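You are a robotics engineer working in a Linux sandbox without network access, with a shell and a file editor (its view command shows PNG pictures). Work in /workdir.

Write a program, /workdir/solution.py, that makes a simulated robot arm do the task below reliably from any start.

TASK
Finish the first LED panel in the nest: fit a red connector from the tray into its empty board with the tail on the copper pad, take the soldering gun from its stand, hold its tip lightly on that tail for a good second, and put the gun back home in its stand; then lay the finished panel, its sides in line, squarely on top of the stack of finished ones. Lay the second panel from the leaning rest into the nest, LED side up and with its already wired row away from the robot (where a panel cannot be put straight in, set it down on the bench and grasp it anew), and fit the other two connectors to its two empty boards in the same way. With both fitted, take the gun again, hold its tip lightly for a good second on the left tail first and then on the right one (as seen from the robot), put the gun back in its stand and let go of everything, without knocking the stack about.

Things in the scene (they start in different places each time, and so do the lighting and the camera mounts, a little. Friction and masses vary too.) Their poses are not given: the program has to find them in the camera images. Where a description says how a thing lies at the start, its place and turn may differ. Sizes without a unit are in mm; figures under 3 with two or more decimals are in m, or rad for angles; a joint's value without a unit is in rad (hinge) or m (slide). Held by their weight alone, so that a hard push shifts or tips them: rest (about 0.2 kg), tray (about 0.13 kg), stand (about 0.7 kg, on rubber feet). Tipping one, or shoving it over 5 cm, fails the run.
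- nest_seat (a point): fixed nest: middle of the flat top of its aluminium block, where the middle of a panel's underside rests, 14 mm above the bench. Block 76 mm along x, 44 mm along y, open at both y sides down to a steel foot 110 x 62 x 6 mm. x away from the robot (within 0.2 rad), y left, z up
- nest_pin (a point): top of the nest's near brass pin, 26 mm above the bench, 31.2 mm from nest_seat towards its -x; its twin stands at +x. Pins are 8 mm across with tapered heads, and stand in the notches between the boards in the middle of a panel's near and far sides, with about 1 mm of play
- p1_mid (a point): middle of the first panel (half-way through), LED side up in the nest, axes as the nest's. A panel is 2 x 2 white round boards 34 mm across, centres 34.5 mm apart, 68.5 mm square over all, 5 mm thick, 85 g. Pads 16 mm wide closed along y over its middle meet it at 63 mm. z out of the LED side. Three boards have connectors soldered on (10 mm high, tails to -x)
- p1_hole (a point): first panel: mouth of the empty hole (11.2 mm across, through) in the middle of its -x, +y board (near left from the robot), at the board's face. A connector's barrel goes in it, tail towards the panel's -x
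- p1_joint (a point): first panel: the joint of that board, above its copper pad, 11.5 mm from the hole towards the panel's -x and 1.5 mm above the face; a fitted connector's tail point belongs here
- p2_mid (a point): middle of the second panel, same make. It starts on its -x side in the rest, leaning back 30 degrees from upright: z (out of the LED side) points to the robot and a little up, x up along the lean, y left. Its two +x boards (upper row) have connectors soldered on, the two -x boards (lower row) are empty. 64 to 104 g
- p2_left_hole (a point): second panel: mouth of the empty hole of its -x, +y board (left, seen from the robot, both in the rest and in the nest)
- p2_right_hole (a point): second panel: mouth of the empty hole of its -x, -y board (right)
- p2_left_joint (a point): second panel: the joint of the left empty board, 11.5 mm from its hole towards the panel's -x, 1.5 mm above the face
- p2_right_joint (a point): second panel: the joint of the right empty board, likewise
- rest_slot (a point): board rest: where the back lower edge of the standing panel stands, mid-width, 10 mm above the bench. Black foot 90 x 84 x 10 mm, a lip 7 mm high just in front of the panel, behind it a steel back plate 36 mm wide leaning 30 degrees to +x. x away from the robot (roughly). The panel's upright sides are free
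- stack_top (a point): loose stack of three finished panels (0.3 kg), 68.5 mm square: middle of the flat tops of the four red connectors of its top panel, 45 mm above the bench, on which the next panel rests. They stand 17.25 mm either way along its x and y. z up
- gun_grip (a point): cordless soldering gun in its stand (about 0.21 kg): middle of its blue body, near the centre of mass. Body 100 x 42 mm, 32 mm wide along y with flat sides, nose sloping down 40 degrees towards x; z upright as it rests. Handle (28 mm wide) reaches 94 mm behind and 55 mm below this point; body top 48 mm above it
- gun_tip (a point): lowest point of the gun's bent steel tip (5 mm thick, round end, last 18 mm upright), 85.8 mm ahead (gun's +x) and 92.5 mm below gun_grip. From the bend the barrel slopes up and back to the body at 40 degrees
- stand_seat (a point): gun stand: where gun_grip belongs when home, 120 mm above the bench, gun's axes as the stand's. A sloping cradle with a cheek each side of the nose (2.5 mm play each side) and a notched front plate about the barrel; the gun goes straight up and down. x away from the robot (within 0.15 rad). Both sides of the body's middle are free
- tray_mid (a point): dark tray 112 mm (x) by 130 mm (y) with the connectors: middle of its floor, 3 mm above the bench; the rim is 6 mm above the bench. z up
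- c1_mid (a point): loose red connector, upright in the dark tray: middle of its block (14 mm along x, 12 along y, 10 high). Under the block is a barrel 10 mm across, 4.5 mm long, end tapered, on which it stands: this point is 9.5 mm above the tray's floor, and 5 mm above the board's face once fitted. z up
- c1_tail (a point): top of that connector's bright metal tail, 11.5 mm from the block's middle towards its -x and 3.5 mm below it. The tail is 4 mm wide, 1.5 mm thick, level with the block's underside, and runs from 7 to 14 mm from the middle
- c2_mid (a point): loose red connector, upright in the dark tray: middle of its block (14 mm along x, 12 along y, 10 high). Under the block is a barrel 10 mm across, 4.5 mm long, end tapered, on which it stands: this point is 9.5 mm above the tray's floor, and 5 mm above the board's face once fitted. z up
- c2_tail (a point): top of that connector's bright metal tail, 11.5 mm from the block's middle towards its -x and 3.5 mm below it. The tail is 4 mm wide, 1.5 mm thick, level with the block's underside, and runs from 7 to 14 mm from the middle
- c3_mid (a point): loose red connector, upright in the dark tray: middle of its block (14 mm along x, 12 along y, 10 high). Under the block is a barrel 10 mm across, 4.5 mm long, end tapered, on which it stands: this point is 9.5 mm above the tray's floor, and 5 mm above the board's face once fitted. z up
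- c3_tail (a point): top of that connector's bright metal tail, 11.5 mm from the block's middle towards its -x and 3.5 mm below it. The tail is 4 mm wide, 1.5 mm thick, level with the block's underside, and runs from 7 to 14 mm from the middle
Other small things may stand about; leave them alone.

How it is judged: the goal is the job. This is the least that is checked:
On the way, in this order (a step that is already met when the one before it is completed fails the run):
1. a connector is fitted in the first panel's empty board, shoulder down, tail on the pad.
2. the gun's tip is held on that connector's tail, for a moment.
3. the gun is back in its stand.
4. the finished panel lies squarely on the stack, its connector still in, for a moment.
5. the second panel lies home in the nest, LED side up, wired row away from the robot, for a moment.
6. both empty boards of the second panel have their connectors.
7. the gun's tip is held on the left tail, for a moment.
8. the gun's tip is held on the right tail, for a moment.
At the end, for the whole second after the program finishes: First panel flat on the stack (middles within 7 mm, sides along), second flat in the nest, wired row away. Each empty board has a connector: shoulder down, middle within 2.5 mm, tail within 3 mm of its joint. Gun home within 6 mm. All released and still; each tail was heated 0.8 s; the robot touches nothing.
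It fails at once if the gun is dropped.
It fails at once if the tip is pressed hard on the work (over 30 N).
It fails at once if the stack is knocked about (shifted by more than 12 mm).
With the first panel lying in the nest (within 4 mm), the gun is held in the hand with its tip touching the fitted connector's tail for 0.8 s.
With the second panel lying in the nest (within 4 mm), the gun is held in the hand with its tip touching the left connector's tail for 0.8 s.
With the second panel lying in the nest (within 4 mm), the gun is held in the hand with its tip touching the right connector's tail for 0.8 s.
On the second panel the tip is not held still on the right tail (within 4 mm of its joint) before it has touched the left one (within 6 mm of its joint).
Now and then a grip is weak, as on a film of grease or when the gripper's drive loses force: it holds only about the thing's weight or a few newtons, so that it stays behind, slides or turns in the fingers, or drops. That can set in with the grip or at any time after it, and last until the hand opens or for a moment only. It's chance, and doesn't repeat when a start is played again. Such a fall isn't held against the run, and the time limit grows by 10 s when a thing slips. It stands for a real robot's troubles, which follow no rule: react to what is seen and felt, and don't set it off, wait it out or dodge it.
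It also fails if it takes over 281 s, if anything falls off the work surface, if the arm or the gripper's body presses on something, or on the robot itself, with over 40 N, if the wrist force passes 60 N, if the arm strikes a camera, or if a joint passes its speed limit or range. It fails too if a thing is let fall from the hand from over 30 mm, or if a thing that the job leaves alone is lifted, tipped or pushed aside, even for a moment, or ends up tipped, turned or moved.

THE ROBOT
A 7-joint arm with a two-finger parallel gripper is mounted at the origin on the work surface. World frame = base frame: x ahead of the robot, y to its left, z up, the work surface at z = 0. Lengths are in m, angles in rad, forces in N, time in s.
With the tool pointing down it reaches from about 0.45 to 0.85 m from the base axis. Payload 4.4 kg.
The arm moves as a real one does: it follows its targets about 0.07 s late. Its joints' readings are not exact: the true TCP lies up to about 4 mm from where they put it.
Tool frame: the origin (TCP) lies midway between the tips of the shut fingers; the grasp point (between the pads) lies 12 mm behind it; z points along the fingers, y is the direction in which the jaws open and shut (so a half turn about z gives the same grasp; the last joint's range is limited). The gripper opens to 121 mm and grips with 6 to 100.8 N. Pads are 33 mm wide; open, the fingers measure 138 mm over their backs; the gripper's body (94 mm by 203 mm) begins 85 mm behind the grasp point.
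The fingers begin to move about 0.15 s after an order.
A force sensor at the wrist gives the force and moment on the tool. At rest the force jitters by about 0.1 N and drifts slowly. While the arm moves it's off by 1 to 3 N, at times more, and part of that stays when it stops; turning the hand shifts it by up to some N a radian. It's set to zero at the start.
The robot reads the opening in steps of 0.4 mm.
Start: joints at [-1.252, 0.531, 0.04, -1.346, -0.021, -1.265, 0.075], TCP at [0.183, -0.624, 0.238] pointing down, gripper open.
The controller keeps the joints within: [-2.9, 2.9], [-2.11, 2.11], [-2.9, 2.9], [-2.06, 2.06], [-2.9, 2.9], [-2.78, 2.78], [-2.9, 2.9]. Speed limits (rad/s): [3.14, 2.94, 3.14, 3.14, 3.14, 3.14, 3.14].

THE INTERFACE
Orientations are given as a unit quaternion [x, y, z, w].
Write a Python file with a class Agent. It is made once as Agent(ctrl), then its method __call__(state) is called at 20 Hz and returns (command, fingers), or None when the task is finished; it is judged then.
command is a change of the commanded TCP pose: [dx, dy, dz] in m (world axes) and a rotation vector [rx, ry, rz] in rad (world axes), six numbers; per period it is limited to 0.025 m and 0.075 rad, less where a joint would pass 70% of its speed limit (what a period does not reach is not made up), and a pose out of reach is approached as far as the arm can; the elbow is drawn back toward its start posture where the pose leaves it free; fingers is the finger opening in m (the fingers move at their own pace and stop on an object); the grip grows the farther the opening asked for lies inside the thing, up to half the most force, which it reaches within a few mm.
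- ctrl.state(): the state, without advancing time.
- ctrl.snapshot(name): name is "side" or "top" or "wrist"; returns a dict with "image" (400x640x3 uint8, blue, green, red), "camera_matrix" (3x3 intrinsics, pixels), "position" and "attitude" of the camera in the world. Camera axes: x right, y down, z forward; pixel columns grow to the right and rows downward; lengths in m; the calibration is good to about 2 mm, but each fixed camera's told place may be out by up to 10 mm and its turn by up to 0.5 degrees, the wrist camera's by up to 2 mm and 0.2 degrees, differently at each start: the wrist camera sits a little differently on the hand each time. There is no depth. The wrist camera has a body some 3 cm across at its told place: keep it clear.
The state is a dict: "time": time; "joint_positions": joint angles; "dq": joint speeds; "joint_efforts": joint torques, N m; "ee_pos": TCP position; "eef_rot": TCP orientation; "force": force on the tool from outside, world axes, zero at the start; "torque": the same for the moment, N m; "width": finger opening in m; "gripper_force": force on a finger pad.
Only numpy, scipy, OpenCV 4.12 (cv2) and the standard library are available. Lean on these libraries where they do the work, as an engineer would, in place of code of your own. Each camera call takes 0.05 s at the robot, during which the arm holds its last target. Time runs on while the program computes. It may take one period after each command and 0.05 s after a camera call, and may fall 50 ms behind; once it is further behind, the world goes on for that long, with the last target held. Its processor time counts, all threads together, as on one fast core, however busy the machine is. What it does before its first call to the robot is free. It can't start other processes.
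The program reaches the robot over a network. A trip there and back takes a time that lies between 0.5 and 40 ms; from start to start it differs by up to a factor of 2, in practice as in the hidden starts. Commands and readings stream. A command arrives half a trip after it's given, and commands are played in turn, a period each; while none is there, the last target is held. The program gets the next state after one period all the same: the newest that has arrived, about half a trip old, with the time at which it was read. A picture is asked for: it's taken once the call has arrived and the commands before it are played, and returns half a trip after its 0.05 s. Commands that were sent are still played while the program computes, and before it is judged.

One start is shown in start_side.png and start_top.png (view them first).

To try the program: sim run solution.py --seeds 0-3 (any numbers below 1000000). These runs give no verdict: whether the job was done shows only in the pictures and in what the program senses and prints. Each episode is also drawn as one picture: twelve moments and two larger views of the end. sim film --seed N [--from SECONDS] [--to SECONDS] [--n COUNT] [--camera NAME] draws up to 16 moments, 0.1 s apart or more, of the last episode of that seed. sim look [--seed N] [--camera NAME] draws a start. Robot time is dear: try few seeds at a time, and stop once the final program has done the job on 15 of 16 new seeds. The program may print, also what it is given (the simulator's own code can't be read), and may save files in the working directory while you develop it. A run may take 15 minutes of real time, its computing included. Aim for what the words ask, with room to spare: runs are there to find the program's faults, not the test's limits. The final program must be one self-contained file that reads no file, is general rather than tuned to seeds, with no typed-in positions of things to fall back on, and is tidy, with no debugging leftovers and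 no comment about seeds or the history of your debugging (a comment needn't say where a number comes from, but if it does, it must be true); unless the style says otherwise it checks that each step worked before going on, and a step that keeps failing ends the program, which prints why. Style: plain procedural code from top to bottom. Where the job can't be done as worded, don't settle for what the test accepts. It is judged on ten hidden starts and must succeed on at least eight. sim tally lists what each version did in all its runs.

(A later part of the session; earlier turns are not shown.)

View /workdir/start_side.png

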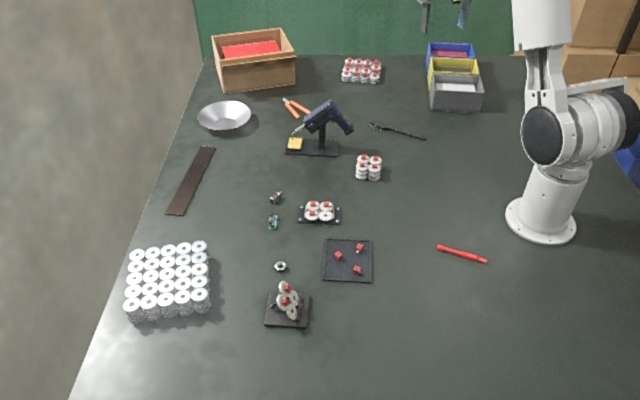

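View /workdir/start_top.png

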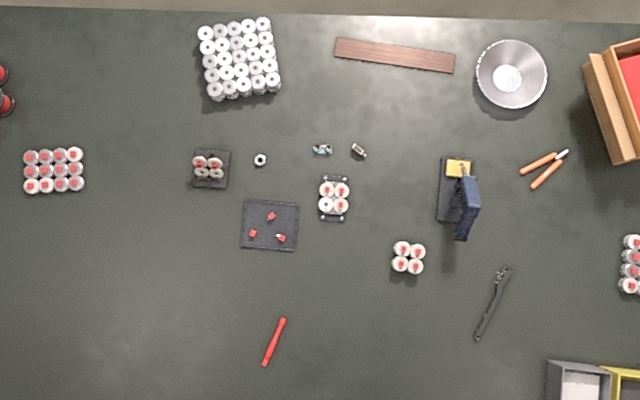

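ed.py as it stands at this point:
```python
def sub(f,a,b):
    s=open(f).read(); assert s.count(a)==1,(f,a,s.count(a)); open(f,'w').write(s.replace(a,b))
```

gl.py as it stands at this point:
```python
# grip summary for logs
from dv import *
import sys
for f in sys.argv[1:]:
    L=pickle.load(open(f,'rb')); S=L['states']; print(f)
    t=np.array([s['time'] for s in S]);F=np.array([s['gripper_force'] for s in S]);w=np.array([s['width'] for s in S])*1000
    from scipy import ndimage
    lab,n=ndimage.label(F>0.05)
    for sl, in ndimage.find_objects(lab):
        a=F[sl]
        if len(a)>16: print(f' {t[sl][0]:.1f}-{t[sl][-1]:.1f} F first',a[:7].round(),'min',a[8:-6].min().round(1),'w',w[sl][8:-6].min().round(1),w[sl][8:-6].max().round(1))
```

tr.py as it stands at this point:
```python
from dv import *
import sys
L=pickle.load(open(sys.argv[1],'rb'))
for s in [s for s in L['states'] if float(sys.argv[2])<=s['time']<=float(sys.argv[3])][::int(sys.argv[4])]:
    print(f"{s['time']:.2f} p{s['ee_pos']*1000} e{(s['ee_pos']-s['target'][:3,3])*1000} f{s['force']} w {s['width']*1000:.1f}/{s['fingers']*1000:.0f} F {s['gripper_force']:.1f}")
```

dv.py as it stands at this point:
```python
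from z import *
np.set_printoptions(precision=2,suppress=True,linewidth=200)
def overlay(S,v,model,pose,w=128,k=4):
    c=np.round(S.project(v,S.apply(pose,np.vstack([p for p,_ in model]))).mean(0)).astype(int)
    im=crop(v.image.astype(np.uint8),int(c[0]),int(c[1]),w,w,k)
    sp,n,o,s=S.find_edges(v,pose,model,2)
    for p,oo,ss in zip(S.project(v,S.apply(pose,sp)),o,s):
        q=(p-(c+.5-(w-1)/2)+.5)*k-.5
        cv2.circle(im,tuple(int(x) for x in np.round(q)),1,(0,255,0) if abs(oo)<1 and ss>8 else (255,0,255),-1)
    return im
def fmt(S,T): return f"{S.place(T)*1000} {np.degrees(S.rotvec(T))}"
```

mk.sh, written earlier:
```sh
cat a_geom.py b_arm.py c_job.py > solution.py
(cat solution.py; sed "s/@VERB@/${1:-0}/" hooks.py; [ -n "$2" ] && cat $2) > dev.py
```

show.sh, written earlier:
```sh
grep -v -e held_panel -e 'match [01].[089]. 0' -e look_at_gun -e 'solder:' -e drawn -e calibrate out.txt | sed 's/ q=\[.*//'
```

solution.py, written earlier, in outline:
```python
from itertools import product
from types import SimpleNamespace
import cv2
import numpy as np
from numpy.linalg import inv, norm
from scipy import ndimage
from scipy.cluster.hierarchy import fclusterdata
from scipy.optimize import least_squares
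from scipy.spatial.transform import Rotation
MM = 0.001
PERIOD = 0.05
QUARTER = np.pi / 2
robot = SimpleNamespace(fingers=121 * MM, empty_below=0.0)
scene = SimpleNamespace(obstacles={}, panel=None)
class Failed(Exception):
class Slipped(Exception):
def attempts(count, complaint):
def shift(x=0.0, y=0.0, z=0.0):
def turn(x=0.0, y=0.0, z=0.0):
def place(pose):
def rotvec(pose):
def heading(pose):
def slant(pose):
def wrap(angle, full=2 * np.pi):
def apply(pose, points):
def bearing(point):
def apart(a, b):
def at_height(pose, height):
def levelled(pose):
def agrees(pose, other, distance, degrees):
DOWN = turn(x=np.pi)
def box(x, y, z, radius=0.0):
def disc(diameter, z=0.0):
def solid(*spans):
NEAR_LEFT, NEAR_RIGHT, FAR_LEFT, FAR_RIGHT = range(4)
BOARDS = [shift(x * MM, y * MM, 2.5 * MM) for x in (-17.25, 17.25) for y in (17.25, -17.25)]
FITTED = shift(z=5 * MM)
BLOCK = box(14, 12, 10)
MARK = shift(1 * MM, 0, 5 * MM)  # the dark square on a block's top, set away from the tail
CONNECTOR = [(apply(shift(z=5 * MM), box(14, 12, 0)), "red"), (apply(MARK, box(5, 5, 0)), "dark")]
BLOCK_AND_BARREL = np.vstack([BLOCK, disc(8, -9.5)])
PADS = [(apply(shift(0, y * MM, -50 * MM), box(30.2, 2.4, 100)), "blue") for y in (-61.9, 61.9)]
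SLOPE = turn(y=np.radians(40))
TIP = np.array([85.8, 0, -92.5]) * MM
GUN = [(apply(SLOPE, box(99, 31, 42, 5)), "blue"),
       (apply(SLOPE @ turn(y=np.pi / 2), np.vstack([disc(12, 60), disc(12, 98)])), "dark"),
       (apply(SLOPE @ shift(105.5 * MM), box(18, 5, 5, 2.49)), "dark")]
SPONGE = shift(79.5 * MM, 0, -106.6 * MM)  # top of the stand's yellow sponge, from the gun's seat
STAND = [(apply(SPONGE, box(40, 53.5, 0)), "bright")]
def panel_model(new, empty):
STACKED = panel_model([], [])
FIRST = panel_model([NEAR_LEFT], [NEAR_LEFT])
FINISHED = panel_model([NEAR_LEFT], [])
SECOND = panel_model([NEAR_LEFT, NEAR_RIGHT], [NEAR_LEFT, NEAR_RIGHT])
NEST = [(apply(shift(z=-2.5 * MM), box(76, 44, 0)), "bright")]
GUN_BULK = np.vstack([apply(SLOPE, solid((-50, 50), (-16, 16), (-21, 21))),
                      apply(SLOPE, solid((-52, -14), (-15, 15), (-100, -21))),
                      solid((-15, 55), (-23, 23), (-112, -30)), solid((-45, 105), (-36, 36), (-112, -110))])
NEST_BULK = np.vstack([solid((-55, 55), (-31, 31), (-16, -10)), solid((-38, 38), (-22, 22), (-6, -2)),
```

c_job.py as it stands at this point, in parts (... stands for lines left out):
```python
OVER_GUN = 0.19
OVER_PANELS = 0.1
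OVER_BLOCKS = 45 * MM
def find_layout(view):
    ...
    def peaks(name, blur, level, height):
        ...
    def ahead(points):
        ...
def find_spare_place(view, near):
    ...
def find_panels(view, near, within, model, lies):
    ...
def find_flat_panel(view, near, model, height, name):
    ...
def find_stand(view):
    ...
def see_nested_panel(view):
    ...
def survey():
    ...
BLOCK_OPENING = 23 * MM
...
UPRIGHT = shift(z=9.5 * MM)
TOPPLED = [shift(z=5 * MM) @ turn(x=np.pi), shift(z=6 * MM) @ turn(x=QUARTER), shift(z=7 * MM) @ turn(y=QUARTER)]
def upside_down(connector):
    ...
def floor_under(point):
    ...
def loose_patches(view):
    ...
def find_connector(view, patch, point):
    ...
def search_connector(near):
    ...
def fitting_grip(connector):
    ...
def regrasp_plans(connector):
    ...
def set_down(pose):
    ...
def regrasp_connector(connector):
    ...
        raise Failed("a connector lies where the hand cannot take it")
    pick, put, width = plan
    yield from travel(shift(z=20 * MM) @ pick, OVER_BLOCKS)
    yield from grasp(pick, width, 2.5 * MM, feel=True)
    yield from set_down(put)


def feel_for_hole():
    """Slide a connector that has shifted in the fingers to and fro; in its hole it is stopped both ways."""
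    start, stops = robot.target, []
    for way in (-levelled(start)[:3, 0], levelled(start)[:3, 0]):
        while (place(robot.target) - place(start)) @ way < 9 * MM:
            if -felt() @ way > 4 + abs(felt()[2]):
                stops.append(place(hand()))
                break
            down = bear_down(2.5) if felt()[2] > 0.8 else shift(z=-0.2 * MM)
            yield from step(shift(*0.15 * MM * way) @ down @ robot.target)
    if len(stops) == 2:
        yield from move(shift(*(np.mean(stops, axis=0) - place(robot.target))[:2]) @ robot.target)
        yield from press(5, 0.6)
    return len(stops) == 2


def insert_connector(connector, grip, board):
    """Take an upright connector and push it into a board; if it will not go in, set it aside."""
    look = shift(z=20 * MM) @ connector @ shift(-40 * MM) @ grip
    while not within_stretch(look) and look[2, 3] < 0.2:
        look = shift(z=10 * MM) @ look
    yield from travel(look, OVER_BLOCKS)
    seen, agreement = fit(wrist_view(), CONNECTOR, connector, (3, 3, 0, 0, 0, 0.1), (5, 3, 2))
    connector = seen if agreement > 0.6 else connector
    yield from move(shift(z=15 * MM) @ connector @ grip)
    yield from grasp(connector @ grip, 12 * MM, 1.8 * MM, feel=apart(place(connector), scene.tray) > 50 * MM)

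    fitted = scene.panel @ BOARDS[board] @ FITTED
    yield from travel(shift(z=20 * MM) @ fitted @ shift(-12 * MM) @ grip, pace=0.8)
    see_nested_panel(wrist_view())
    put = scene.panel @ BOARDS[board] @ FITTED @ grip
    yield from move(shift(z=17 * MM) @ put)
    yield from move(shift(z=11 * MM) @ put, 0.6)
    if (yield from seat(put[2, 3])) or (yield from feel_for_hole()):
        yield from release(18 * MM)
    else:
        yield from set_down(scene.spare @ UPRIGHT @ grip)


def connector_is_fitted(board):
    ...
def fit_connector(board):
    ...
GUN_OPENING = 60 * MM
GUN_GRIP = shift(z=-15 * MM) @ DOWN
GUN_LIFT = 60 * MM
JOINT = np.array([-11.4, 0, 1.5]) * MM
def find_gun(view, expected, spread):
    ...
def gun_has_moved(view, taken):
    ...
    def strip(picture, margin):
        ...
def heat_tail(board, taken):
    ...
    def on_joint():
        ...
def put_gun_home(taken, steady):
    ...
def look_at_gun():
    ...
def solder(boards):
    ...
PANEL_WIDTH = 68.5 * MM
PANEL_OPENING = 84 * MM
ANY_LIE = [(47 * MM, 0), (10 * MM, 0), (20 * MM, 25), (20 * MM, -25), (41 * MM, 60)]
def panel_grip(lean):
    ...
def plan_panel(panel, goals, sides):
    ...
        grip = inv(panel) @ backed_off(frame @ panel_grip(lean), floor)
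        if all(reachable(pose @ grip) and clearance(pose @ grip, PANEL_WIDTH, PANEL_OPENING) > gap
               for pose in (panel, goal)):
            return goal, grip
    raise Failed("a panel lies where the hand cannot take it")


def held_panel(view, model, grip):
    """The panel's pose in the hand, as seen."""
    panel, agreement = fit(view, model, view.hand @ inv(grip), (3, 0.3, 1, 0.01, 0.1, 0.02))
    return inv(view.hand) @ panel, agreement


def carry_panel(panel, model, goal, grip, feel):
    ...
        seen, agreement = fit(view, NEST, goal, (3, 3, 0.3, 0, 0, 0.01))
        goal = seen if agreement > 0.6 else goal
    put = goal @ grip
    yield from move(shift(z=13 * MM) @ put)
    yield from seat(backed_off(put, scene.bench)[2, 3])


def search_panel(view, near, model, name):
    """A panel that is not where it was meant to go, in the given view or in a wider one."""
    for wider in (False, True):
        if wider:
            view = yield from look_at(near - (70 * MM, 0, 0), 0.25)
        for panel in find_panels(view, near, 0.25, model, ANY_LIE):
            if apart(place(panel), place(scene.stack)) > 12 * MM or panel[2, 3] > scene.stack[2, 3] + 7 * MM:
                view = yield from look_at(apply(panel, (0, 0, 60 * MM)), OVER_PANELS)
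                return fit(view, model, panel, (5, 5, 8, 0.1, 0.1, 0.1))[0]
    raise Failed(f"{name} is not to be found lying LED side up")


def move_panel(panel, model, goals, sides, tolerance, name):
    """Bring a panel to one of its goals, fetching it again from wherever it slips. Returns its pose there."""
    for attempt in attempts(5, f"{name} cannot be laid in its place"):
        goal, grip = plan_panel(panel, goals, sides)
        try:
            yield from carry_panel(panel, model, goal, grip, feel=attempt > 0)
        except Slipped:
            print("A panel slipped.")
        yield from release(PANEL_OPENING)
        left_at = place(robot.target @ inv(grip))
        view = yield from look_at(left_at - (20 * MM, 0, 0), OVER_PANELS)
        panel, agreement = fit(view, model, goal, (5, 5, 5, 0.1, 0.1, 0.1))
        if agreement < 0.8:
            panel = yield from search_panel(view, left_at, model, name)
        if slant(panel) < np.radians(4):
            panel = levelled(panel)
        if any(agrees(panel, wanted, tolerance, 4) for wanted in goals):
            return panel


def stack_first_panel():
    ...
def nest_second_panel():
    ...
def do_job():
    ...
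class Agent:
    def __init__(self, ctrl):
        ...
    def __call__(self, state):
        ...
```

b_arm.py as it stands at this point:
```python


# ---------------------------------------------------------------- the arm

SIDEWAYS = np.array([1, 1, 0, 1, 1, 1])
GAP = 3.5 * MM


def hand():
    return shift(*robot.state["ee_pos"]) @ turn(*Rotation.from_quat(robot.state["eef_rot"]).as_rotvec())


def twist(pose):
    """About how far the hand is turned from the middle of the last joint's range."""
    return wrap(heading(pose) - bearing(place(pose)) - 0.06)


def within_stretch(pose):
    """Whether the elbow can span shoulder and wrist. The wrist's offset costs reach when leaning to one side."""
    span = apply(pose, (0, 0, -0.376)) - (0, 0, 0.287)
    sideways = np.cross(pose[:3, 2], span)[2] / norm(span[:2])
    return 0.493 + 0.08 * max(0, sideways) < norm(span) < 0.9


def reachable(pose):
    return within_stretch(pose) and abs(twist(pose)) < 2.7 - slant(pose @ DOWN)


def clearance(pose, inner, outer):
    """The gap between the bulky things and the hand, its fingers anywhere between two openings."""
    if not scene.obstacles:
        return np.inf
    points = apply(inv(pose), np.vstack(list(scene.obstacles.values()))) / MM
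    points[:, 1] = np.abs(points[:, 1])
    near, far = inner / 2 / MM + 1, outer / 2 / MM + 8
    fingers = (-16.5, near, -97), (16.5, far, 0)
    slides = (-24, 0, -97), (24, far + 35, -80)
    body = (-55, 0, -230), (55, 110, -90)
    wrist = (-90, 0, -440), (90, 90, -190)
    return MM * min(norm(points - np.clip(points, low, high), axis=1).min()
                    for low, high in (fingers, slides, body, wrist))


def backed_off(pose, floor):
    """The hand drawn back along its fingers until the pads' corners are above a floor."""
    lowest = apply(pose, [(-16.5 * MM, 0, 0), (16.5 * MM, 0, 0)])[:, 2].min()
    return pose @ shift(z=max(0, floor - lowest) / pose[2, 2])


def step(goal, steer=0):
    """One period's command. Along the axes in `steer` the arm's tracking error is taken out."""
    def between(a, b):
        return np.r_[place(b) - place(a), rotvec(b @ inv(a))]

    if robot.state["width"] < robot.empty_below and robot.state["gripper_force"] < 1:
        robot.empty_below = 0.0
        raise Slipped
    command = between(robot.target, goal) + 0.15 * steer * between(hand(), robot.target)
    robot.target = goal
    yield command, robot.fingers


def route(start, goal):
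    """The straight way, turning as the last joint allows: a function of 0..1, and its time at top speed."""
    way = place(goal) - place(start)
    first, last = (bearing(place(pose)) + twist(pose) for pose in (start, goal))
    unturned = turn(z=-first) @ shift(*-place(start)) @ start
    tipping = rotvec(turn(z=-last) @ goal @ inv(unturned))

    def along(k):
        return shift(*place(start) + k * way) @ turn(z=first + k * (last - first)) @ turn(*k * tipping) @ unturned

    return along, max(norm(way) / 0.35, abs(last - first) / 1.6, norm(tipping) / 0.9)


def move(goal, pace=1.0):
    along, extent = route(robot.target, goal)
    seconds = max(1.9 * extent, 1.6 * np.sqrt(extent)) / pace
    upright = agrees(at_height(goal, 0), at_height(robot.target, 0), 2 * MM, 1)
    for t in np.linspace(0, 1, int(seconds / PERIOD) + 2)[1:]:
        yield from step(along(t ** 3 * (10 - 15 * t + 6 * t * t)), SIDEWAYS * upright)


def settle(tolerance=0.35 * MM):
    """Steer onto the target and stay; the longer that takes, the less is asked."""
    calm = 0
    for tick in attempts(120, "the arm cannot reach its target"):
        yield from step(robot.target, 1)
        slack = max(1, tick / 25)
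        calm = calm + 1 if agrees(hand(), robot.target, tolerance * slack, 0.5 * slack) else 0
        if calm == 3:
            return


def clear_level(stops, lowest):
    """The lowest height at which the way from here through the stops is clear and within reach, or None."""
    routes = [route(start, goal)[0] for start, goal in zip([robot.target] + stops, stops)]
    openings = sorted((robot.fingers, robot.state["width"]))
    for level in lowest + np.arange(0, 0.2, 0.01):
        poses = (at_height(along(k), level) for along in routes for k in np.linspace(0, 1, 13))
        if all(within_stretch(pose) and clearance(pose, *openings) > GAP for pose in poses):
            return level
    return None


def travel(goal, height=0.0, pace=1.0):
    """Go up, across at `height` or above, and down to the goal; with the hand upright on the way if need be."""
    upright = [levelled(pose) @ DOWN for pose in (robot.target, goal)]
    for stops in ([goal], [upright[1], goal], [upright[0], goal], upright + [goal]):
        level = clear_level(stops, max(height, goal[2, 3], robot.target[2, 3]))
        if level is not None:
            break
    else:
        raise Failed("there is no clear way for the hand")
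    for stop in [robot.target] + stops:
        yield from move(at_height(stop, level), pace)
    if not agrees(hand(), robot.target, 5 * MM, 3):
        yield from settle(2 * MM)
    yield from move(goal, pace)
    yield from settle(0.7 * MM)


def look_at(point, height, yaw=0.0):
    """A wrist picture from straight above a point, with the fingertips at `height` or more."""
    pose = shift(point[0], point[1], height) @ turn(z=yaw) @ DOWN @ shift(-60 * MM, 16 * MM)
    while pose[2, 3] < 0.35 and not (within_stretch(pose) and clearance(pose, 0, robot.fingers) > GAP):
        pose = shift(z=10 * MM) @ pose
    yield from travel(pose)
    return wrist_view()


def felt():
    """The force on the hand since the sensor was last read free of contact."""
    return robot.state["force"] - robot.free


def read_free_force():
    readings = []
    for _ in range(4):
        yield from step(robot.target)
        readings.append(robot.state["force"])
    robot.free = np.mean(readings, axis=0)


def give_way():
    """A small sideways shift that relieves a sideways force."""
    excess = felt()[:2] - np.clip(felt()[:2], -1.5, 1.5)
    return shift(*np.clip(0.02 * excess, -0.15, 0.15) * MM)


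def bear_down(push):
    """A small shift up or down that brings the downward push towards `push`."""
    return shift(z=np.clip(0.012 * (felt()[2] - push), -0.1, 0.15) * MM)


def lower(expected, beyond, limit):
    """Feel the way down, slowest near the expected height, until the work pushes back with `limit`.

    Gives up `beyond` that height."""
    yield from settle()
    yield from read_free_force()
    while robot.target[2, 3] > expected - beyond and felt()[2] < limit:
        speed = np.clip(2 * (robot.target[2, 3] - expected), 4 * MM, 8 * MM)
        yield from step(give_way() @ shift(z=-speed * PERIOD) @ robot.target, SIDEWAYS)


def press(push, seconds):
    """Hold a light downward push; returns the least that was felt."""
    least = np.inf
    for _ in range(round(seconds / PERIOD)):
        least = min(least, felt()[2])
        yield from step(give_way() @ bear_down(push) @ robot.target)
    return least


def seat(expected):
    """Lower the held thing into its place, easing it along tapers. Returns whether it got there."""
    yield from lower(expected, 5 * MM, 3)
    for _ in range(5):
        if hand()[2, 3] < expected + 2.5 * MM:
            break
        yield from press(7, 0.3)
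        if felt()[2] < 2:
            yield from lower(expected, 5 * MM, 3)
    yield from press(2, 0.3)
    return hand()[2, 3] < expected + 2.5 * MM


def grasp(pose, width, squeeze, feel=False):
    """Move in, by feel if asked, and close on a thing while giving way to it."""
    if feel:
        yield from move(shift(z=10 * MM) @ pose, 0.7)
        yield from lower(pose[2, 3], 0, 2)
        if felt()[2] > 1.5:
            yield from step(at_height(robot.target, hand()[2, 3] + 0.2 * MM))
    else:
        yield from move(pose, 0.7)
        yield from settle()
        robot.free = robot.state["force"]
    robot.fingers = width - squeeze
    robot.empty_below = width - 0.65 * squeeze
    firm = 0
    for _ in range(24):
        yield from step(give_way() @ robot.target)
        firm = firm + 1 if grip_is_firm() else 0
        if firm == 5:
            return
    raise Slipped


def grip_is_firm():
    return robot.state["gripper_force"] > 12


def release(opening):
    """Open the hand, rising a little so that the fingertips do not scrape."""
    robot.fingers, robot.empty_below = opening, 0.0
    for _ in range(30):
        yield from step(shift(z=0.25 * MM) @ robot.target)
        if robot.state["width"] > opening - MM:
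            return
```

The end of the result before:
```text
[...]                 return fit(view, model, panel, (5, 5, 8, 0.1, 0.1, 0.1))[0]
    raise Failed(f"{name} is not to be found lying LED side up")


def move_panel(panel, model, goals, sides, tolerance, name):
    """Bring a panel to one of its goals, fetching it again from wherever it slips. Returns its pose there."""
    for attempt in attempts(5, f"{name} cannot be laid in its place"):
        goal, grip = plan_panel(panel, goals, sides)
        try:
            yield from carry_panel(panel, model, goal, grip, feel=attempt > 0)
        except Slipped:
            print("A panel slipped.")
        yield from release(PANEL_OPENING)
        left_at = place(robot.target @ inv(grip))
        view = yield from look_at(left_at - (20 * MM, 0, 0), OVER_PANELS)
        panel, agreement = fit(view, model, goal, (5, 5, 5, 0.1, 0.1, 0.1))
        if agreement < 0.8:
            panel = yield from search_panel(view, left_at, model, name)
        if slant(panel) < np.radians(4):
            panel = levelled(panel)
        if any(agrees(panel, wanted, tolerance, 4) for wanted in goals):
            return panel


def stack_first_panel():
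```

```bash
cd /workdir; python3 - <<'E'
from ed import sub
f='c_job.py'
s=open(f).read(); a=s.index('def held_panel'); b=s.index("def search_panel")
s=s[:a]+'''def held_panel(model, grip):
    """A wrist picture, the panel's pose in the hand as seen in it, and how well that fits."""
    view = wrist_view()
    panel, agreement = fit(view, model, view.hand @ inv(grip), (4, 0.3, 4, 0.01, 0.1, 0.02))
    return view, inv(view.hand) @ panel, agreement


def lift_panel(panel):
    """The poses by which a panel comes free of what it lies on."""
    if slant(panel) < 0.3:
        return [shift(z=14 * MM) @ panel]
    # Draw a leaning panel up over the lip, then level it while backing away from what it leant on.
    drawn = shift(z=2 * MM) @ panel @ shift(15 * MM * np.sign(panel[2, 0]))
    return [drawn, at_height(shift(*65 * MM * panel[:2, 2]) @ levelled(drawn), max(52 * MM, drawn[2, 3]))]


def carry_panel(panel, model, goal, grip, feel):
    """Take a panel and lower it onto the goal. One that shifts in the hand while coming free is put down again."""
    robot.fingers = PANEL_OPENING
    yield from travel(panel @ grip @ shift(-12 * MM, 0, -50 * MM))
    seen, agreement = fit(wrist_view(), model, panel, (3, 3, 2, 0, 0, 0.03))
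    if agreement > 0.5:
        if goal is not scene.nest:
            goal = shift(*(place(seen) - place(panel))[:2]) @ goal  # both were seen from on high, and err alike
        panel = seen
    yield from move(panel @ grip @ shift(z=-25 * MM))
    yield from grasp(shift(z=-1.5 * MM * feel) @ panel @ grip, PANEL_WIDTH, 3.2 * MM, feel)
    grip = inv(panel) @ hand()
    _, taken, agreement_then = held_panel(model, grip)

    for stop in lift_panel(panel):
        yield from move(stop @ grip, 0.75)
        _, now, agreement = held_panel(model, grip)
        if agreement < 0.7 * agreement_then or not agrees(now, taken, 4 * MM, 8) or not grip_is_firm():
            yield from lower(scene.bench + 10 * MM, 10 * MM, 2)
            raise Slipped
    passes_stack = min(apart(place(pose), place(scene.stack)) for pose in (panel, goal)) < 85 * MM
    height = at_height(goal, 62 * MM if passes_stack else 40 * MM) @ grip
    yield from travel(shift(z=18 * MM) @ goal @ grip, height[2, 3], 0.8)

    view, now, agreement = held_panel(model, grip)
    if goal is scene.nest:
        hide(view, apply(view.hand @ now, box(70, 70, 5)))
        seen, nest_agreement = fit(view, NEST, goal, (3, 3, 0.3, 0, 0, 0.01))
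        goal = seen if nest_agreement > 0.6 else goal
    if agreement > 0.7 * agreement_then and not agrees(now, taken, 2.5 * MM, 7):
        corrected = inv(now) @ taken @ grip
        grip = corrected if reachable(goal @ corrected) else grip
    put = goal @ grip
    yield from move(shift(z=14 * MM) @ put, 0.6)
    yield from seat(backed_off(put, scene.bench)[2, 3])


'''+s[b:]
a=s.index('def feel_for_hole'); b=s.index("def insert_connector")
s=s[:a]+'''def feel_for_hole():
    """Slide a connector that has shifted in the fingers to and fro. Returns whether it is in its hole.

    It is if it drops on the way, or if it is stopped both ways."""
    start, stops = robot.target, 0
    for way in (-levelled(start)[:3, 0], levelled(start)[:3, 0]):
        while (place(robot.target) - place(start)) @ way < 8 * MM:
            if hand()[2, 3] < start[2, 3] - 2 * MM:
                yield from lower(hand()[2, 3] - 2 * MM, 2 * MM, 3)
                return True
            if -felt() @ way > 3 + 0.7 * abs(felt()[2]):
                stops += 1
                break
            down = bear_down(2) if felt()[2] > 0.8 else shift(z=-0.25 * MM)
            yield from step(shift(*0.18 * MM * way) @ down @ robot.target)
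    yield from move(at_height(start, robot.target[2, 3]), 0.4)
    yield from press(3, 0.5)
    return stops == 2


'''+s[b:]
open(f,'w').write(s)
sub(f,'        if agreement < 0.8:\n','        if agreement < 0.75 or not agrees(panel, goal, 7 * MM, 15):\n')
sub('b_arm.py','''    command = between(''','''    if norm(robot.state["force"]) > 45:
        raise Failed("the hand has run into something")
    command = between(''')
sub('hooks.py',"q < 0.85","q < 0.62")
E
sh mk.sh 1 x_inj.py; sed -i "s/@PLANS@/{.497:{('p2',1):(0.6,5,75)}}/" dev.py; cp dev.py dev2.py; sh mk.sh 1;  sim run dev2.py --seeds 14 > out.txt; sh show.sh; sim run dev.py --seeds 100-103 > out.txt; sh show.sh | grep -v -e 'connector_is_fitted.*q=[01].[09]' ; python3 gl.py $(grep -o 'd/log\S*' out.txt) | grep -E 'log|min ([0-9]|[12][0-9])\.'
```

```text
seed 14: ran (106.15 s, 0.23 s of it while the program computed)
  peaks (forces smoothed over 0.04 s; joint_speed as a share of its limit): {'wrist_N': 46.39, 'joint_speed': 0.45}
  printed:
    17.2 grasp w=11.3 F=44.3
    22.2 lower seat:498 dz=5.5 f=[-0.19 -0.08  4.7 ]
    36.1 lower set_down:779 dz=5.7 f=[-1.11  0.02  4.78]
    43.2 lower grasp:513 dz=0.1 f=[-0.32 -0.28  0.24]
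    43.7 grasp w=11.3 F=44.5
    50.5 lower seat:498 dz=-0.5 f=[-0.79  0.59  5.36]
    52.6 connector_is_fitted:840 q=1.00 d=[0.3  0.32 0.  ] [0.   0.   0.62]
    58.0 grasp w=31.8 F=50.2
    65.8 lower heat_tail:905 dz=0.2 f=[-0.03  0.09  1.26]
    74.4 lower put_gun_home:927 dz=0.1 f=[-0.64  0.4   3.46]
    plan [574.43 -56.53  15.93] [ 0.    0.   11.04] -> [ 424.44 -158.82   48.02] [-3.48  0.    6.  ] [2.87 4.25]
    79.8 carry_panel:1018 q=0.86 d=[ 0.32 -0.99  0.49] [ 0.    0.   -0.03]
    81.8 grasp w=66.3 F=45.5
    87.9 lower seat:498 dz=-0.8 f=[0.2  1.45 8.2 ]
    90.7 move_panel:1074 q=0.99 d=[0.21 0.65 0.03] [ 0.03  0.92 -0.25]
    plan [626.33 294.71  40.2 ] [ -3.86 -56.82  -7.34] -> [575.01 -57.58  15.86] [ 8.9   0.   28.46] [17.25  4.25]
    97.2 carry_panel:1018 q=0.69 d=[-0.25 -1.6  -1.46] [-0.    0.    0.08]
    99.8 grasp w=66.3 F=47.0
    100.7 INJECT at [638.05 290.62  46.34]
    Stopped: the hand has run into something.
    d/log_4946_1316_1047.pkl
1 run
seed 100: ran (157.21 s, 0.28 s of it while the program computed)
  peaks (forces smoothed over 0.04 s; joint_speed as a share of its limit): {'wrist_N': 9.13, 'joint_speed': 0.6}
  printed:
    16.7 grasp w=11.3 F=46.3
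    23.9 lower seat:498 dz=-0.6 f=[-0.9   0.68  4.93]
    31.6 grasp w=31.8 F=50.4
    39.4 lower heat_tail:905 dz=0.3 f=[-0.37  0.3   1.63]
    48.2 lower put_gun_home:927 dz=0.0 f=[-1.68  0.8   4.28]
    plan [585.89 -45.56  15.48] [ 0.    0.   -9.97] -> [ 502.35 -214.28   47.36] [-7.85  0.    0.  ] [4.98 4.25]
    53.6 carry_panel:1018 q=0.86 d=[ 0.33 -0.56  0.29] [0.   0.   0.07]
    56.4 grasp w=66.3 F=44.7
    64.1 lower seat:498 dz=-4.5 f=[-0.39 -0.46  2.43]
    66.5 move_panel:1074 q=0.96 d=[ 0.32  0.45 -0.74] [ 0.33 -0.03 -0.24]
    plan [610.51 319.17  40.7 ] [ -3.63 -57.16  -6.98] -> [585.6  -45.63  15.19] [-9.97 -0.   28.62] [17.25  4.25]
    73.1 carry_panel:1018 q=0.79 d=[ 0.11 -1.53 -0.82] [-0.   -0.    0.19]
    75.7 grasp w=66.0 F=19.3
    82.6 carry_panel:1041 q=0.97 d=[ 0.76  0.03 -0.06] [0.   0.   0.07]
    84.8 lower seat:498 dz=4.0 f=[-2.69  3.6   4.94]
    89.3 move_panel:1074 q=0.99 d=[1.91 0.15 0.84] [-0.58 -0.52 -0.24]
    98.4 grasp w=11.3 F=46.3
    107.2 lower seat:498 dz=-0.6 f=[-1.05  0.55  3.52]
    117.6 grasp w=11.3 F=45.1
    124.8 lower seat:498 dz=-0.4 f=[-1.5   0.76  5.45]
    132.1 grasp w=31.8 F=50.4
    139.9 lower heat_tail:905 dz=0.1 f=[-0.34  0.32  1.51]
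    145.8 lower heat_tail:905 dz=-0.0 f=[-0.4   0.69  1.43]
    154.1 lower put_gun_home:927 dz=0.1 f=[-2.28  0.62  5.47]
    Job done.
    d/log_4759_1041_1557.pkl
seed 101: ran (153.75 s, 0.23 s of it while the program computed)
  peaks (forces smoothed over 0.04 s; joint_speed as a share of its limit): {'wrist_N': 6.0, 'joint_speed': 0.41}
  printed:
    15.1 grasp w=11.3 F=43.7
    22.2 lower seat:498 dz=-0.5 f=[-0.13  0.37  5.7 ]
    30.0 grasp w=31.8 F=50.4
    37.9 lower heat_tail:905 dz=-0.4 f=[-0.07 -0.22  1.79]
    46.8 lower put_gun_home:927 dz=-0.0 f=[-0.95  0.32  4.1 ]
    plan [610.68  -5.28  16.37] [0.   0.   2.86] -> [ 485.65 -225.05   48.55] [-3.73  0.    0.  ] [4.92 4.25]
    52.3 carry_panel:1018 q=0.82 d=[ 0.59 -0.6   0.19] [ 0.    0.   -0.11]
    55.1 grasp w=66.3 F=44.5
    62.2 lower seat:498 dz=-1.0 f=[-0.66  0.48  4.37]
    64.6 move_panel:1074 q=0.93 d=[ 0.22  1.06 -1.68] [-0.42 -0.18 -0.12]
    plan [650.52 298.81  41.46] [ -0.56 -57.35  -1.16] -> [610.74  -5.46  16.08] [ 2.85 -0.   28.68] [17.25  4.25]
    71.2 carry_panel:1018 q=0.80 d=[-0.32 -1.91 -0.53] [-0.    0.    0.21]
    74.2 grasp w=66.3 F=50.4
    80.7 carry_panel:1041 q=0.94 d=[ 1.68 -0.24 -0.1 ] [ 0.    0.   -0.06]
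    83.9 lower seat:498 dz=1.3 f=[0.81 0.04 4.37]
    86.8 move_panel:1074 q=0.98 d=[-1.18  0.33  0.72] [-0.5   0.62  0.11]
    93.2 grasp w=11.3 F=42.3
    A connector slipped.
    99.5 grasp w=11.3 F=42.4
    105.3 lower seat:498 dz=-0.3 f=[-0.05  0.52  6.06]
    114.0 grasp w=11.3 F=42.8
    120.6 lower seat:498 dz=-0.5 f=[-0.87  0.07  4.66]
    128.2 grasp w=31.8 F=50.4
    136.2 lower heat_tail:905 dz=-0.6 f=[-0.36 -0.49  1.44]
    142.4 lower heat_tail:905 dz=-0.8 f=[ 0.1  -0.08  1.78]
    150.7 lower put_gun_home:927 dz=0.1 f=[-0.87  0.95  3.88]
    Job done.
    d/log_5015_2277_1523.pkl
seed 102: ran (148.6 s, 0.31 s of it while the program computed)
  peaks (forces smoothed over 0.04 s; joint_speed as a share of its limit): {'wrist_N': 12.72, 'joint_speed': 0.44}
  printed:
    15.3 grasp w=11.3 F=47.9
    20.9 lower seat:498 dz=-0.2 f=[-1.2   0.33  6.35]
    28.6 grasp w=31.8 F=50.4
    36.7 lower heat_tail:905 dz=0.8 f=[-0.37 -0.06  2.01]
    45.9 lower put_gun_home:927 dz=0.2 f=[-1.07  0.21  3.4 ]
    plan [554.79 -12.2   14.33] [ 0.    0.   -3.89] -> [ 531.67 -119.95   46.55] [12.17 -0.    0.  ] [4.75 4.25]
    51.7 carry_panel:1018 q=0.85 d=[ 0.44 -0.45 -0.11] [ 0.    0.   -0.16]
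    54.4 grasp w=66.3 F=44.5
    60.6 lower seat:498 dz=-1.5 f=[-0.28  0.97  7.23]
    62.9 move_panel:1074 q=0.93 d=[ 0.15  1.01 -1.73] [-0.32 -0.22 -0.18]
    plan [576.64 299.11  39.08] [ -0.9  -57.21  -1.52] -> [554.78 -12.37  14.35] [-3.98 -0.   31.61] [17.25  4.25]
    68.5 carry_panel:1018 q=0.81 d=[ 0.43 -1.66 -1.28] [-0.  0.  0.]
    71.1 grasp w=66.7 F=50.1
    77.7 carry_panel:1041 q=1.00 d=[-0.04  0.3  -0.02] [0.   0.   0.02]
    80.4 lower seat:498 dz=1.3 f=[0.72 0.02 4.01]
    83.4 move_panel:1074 q=0.94 d=[-1.66  0.7   0.39] [-0.35  0.25  0.24]
    90.3 grasp w=11.3 F=47.4
    96.6 lower seat:498 dz=-0.2 f=[-1.33  0.15  6.39]
    106.6 grasp w=11.3 F=47.5
    113.9 lower seat:498 dz=-0.2 f=[-1.35  0.58  6.04]
    121.7 grasp w=31.8 F=50.3
    129.9 lower heat_tail:905 dz=0.4 f=[-0.49  0.01  1.4 ]
    136.5 lower heat_tail:905 dz=0.3 f=[-0.05 -0.36  1.97]
    145.5 lower put_gun_home:927 dz=0.1 f=[-0.48  0.36  4.09]
    Job done.
    d/log_4922_1307_1470.pkl
seed 103: ran (176.19 s, 0.27 s of it while the program computed)
  peaks (forces smoothed over 0.04 s; joint_speed as a share of its limit): {'wrist_N': 11.26, 'joint_speed': 0.44}
  printed:
    17.6 grasp w=11.3 F=44.7
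    24.6 lower seat:498 dz=-0.3 f=[-0.49  0.72  4.84]
    32.1 grasp w=31.8 F=50.3
    40.2 lower heat_tail:905 dz=-0.1 f=[ 0.03 -0.01  1.83]
    49.2 lower put_gun_home:927 dz=0.0 f=[-1.07  1.03  5.92]
    plan [531.4  -54.34  15.79] [0.   0.   8.87] -> [ 406.75 -126.82   47.83] [ 1.12 -0.    9.  ] [3.96 4.25]
    54.9 carry_panel:1018 q=0.81 d=[ 0.84 -0.64  0.37] [ 0.    0.   -0.02]
    56.9 grasp w=66.3 F=47.4
    63.0 lower seat:498 dz=-0.8 f=[-0.34  0.7   3.41]
    65.9 move_panel:1074 q=0.98 d=[ 0.73  0.6  -0.03] [0.23 0.63 0.05]
    plan [570.37 317.76  40.17] [  3.56 -57.24   6.7 ] -> [531.58 -54.61  15.67] [ 8.81  0.   31.66] [17.25  4.25]
    73.2 carry_panel:1018 q=0.84 d=[ 0.48 -1.52 -0.16] [ 0.  0. -0.]
    75.7 grasp w=66.7 F=50.4
    82.7 carry_panel:1041 q=0.96 d=[ 0.89 -0.46 -0.06] [0.   0.   0.18]
    86.5 lower seat:498 dz=1.2 f=[0.37 0.5  4.04]
    89.7 move_panel:1074 q=0.96 d=[-1.55 -0.22  0.25] [-0.37  0.52  0.24]
    97.7 grasp w=11.3 F=45.5
    105.0 lower seat:498 dz=-0.6 f=[-0.46  0.63  5.29]
    114.5 lower grasp:513 dz=0.6 f=[-0.09 -0.12 -0.02]
    115.0 grasp w=12.8 F=50.4
    123.5 lower set_down:779 dz=0.1 f=[-1.29 -0.49  7.02]
    133.2 lower grasp:513 dz=0.4 f=[ 0.19  1.07 -0.15]
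    133.7 grasp w=11.3 F=45.7
    141.5 lower seat:498 dz=-0.8 f=[-0.57  0.58  3.21]
    148.8 grasp w=31.8 F=50.3
    157.3 lower heat_tail:905 dz=0.1 f=[-0.58 -0.04  1.24]
    164.6 lower heat_tail:905 dz=-0.1 f=[ 0.02 -0.45  1.59]
    173.2 lower put_gun_home:927 dz=0.1 f=[-0.5   0.97  4.23]
    Job done.
    d/log_5050_858_1747.pkl
4 run
d/log_4759_1041_1557.pkl
 56.1-64.5 F first [ 0. 32. 43. 44. 45. 45. 45.] min 17.3 w 66.7 67.1
 75.5-86.7 F first [ 1. 41. 50. 50. 32. 19. 22.] min 21.8 w 65.6 65.6
d/log_5015_2277_1523.pkl
d/log_4922_1307_1470.pkl
d/log_5050_858_1747.pkl
```

```bash
cd /workdir; python3 tr.py d/log_4946_1316_1047.pkl 23.8 30.5 5; python3 tr.py d/log_4946_1316_1047.pkl 100 105 4; python3 - <<'E'
from dv import *
import solution as S
L=pickle.load(open('d/log_4946_1316_1047.pkl','rb'));ims=[]
for t,w,m,g,T,q in L['fits']:
    if w.startswith('held') and t>95:
        v=[v for v in L['views'] if v.t==t][0]; v.image=v.image.astype(np.float32); ims.append(overlay(S,v,m,T)); print(t,fmt(S,S.inv(g)@T),q)
cv2.imwrite('m.png',grid(ims,3))
E
```

View /workdir/m.png

```text
23.81 p[564.17 -42.69  26.39] e[ 0.08  0.06 -0.08] f[-0.02  0.84  5.78] w 10.1/10 F 4.4
24.06 p[564.07 -42.7   26.47] e[ 0.51  0.13 -0.16] f[1.08 0.71 3.52] w 10.1/10 F 3.5
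24.31 p[562.69 -43.07  26.53] e[ 0.02 -0.11 -0.06] f[0.78 0.15 0.83] w 10.1/10 F 2.3
24.56 p[562.19 -43.1   26.47] e[ 0.41 -0.    0.36] f[0.88 0.66 4.33] w 10.1/10 F 3.8
24.81 p[561.37 -43.26  26.49] e[ 0.47 -0.02  0.32] f[1.21 0.19 3.24] w 10.1/10 F 3.3
25.06 p[560.42 -43.24  26.47] e[0.42 0.14 0.21] f[1.77 0.91 3.32] w 10.1/10 F 3.3
25.31 p[559.87 -43.18  26.55] e[0.76 0.33 0.24] f[3.2  1.3  2.59] w 10.1/10 F 3.1
25.56 p[559.3  -43.32  26.69] e[1.08 0.33 0.36] f[4.45 1.65 2.53] w 10.1/10 F 3.2
25.81 p[558.98 -43.38  26.89] e[0.58 0.24 0.5 ] f[4.87 2.09 2.78] w 10.1/10 F 2.9
26.06 p[559.05 -43.36  26.81] e[-0.24  0.13  0.35] f[4.64 2.09 3.14] w 10.1/10 F 3.1
26.31 p[559.17 -43.37  26.79] e[-1.01 -0.03  0.31] f[3.49 2.   2.32] w 10.1/10 F 2.8
26.56 p[559.68 -43.34  26.53] e[-1.39 -0.13  0.02] f[1.76 1.63 2.51] w 10.1/10 F 2.7
26.81 p[560.46 -43.44  26.52] e[-1.5  -0.36 -0.02] f[-0.02  0.73  2.  ] w 10.1/10 F 2.5
27.06 p[561.83 -43.32  26.56] e[-1.02 -0.38  0.3 ] f[-0.02 -0.12  0.68] w 10.1/10 F 2.0
27.31 p[563.09 -43.06  26.51] e[-0.65 -0.26  0.22] f[ 0.01 -0.05  2.43] w 10.1/10 F 2.6
27.56 p[564.09 -42.73  26.52] e[-0.54 -0.07  0.21] f[-0.05  0.28  2.47] w 10.1/10 F 2.7
27.81 p[564.98 -42.53  26.53] e[-0.54 -0.01  0.21] f[-0.62  0.13  2.13] w 10.1/10 F 2.6
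28.06 p[565.84 -42.45  26.5 ] e[-0.57 -0.06  0.17] f[-0.22 -0.09  1.97] w 10.1/10 F 2.5
28.31 p[566.75 -42.29  26.5 ] e[-0.54 -0.04  0.17] f[-0.3   0.34  1.91] w 10.1/10 F 2.4
28.56 p[567.39 -42.14  26.49] e[-0.8  -0.02  0.15] f[-1.21  0.43  2.44] w 10.1/10 F 2.7
28.81 p[567.79 -42.06  26.5 ] e[-1.28 -0.09  0.08] f[-3.1   0.36  4.04] w 10.1/10 F 3.3
29.06 p[568.38 -41.97  26.58] e[-1.58 -0.13 -0.02] f[-5.11  0.5   5.52] w 10.1/10 F 3.7
29.31 p[568.97 -41.89  26.77] e[-1.88 -0.18 -0.06] f[-5.43  0.27  5.95] w 10.1/10 F 4.3
29.56 p[569.61 -41.83  27.06] e[-2.13 -0.26 -0.05] f[-6.18  0.41  7.13] w 10.1/10 F 4.8
29.81 p[570.26 -41.68  27.33] e[-1.17 -0.06  0.1 ] f[-6.85  0.77  7.85] w 10.1/10 F 5.1
30.06 p[568.75 -41.86  26.84] e[ 2.32  0.53 -0.39] f[-1.55  1.37  2.01] w 10.1/10 F 2.6
30.31 p[565.11 -42.4   27.42] e[1.02 0.34 0.18] f[ 0.01  0.15 -0.41] w 10.1/10 F 1.3
100.03 p[630.6  292.22  32.51] e[-2.65  0.2  -4.62] f[ 0.48  0.26 -1.82] w 66.3/65 F 47.0
100.23 p[635.34 291.03  41.14] e[-2.88 -0.09 -4.91] f[ 0.8  -0.19  0.03] w 66.3/65 F 47.2
100.49 p[638.98 290.71  47.51] e[ 0.33 -0.32  0.63] f[ 0.33  0.13 -1.02] w 66.3/65 F 47.2
100.69 p[638.05 290.62  46.34] e[ 0.01 -0.5  -0.54] f[ 0.47 -0.04 -0.42] w 69.8/65 F 0.0
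100.89 p[636.75 290.94  45.87] e[ 0.69 -0.45 -1.01] f[ 0.55  0.32 -0.39] w 74.9/65 F 0.0
101.09 p[634.24 291.45  46.5 ] e[ 1.9  -0.46 -0.4 ] f[ 0.57 -0.23 -1.55] w 66.7/65 F 50.4
101.29 p[629.97 292.1   46.94] e[ 3.07 -0.56  0.02] f[ 0.27 -0.45  0.14] w 66.7/65 F 50.4
101.49 p[624.91 293.09  48.06] e[ 4.91 -0.53  1.11] f[1.5  0.82 2.57] w 66.7/65 F 50.4
101.69 p[618.4  294.06  49.43] e[ 6.24 -0.65  2.46] f[ 2.33 -0.31  2.64] w 66.7/65 F 50.4
101.89 p[610.7  295.01  49.66] e[ 6.71 -0.83  2.66] f[2.73 0.67 2.03] w 66.7/65 F 50.4
102.09 p[602.64 295.87  49.28] e[ 6.49 -1.06  2.25] f[ 1.55 -0.77  2.97] w 66.7/65 F 50.4
102.29 p[594.99 296.72  48.85] e[ 5.74 -1.16  1.79] f[1.7  0.54 1.35] w 66.7/65 F 50.4
102.49 p[589.07 297.39  48.82] e[ 5.26 -1.25  1.74] f[ 1.94 -0.4   4.63] w 66.7/65 F 50.4
102.69 p[584.35 297.92  48.79] e[ 4.25 -1.24  1.7 ] f[ 2.68 -0.04  7.64] w 66.7/65 F 50.4
102.89 p[581.47 298.29  49.02] e[ 3.36 -1.14  1.93] f[ 2.41 -0.44  7.69] w 66.7/65 F 50.4
103.09 p[580.04 298.56  49.15] e[ 2.54 -0.96  2.05] f[ 2.27 -0.65  7.43] w 66.7/65 F 50.4
103.34 p[579.18 298.91  49.22] e[ 1.7  -0.6   2.13] f[ 1.01 -1.13  4.4 ] w 66.7/65 F 50.4
103.54 p[579.14 299.04  49.05] e[ 1.67 -0.47  1.96] f[ 2.48 -2.11 10.72] w 66.7/65 F 50.4
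103.74 p[578.75 299.22  48.88] e[ 1.28 -0.29  1.79] f[ 4.49 -2.   16.24] w 66.7/65 F 50.4
103.94 p[578.38 299.35  48.77] e[ 0.91 -0.17  1.67] f[ 5.99 -1.86 21.42] w 66.7/65 F 50.4
104.14 p[578.19 299.41  48.59] e[ 0.72 -0.11  1.5 ] f[ 7.2  -2.06 27.34] w 66.7/65 F 50.4
104.34 p[578.21 299.37  48.48] e[ 0.74 -0.15  1.38] f[ 7.85 -2.28 33.4 ] w 66.7/65 F 50.4
104.54 p[578.14 299.33  48.35] e[ 0.67 -0.19  1.25] f[ 8.99 -2.62 38.76] w 66.7/65 F 50.4
104.74 p[578.08 299.37  48.17] e[ 0.61 -0.14  1.07] f[ 9.85 -2.71 43.18] w 66.7/65 F 50.4
99.8333 [-0.55 -0.07 -0.05] [ 0.08  1.63 -0.29] 0.5384615384615384
100.3833 [-0.61 -0.06 -0.13] [ 0.09  1.69 -0.31] 0.5213675213675214
103.2417 [-1.29 -0.06  1.29] [ -0.21 -19.03  -0.53] 0.256140350877193
```

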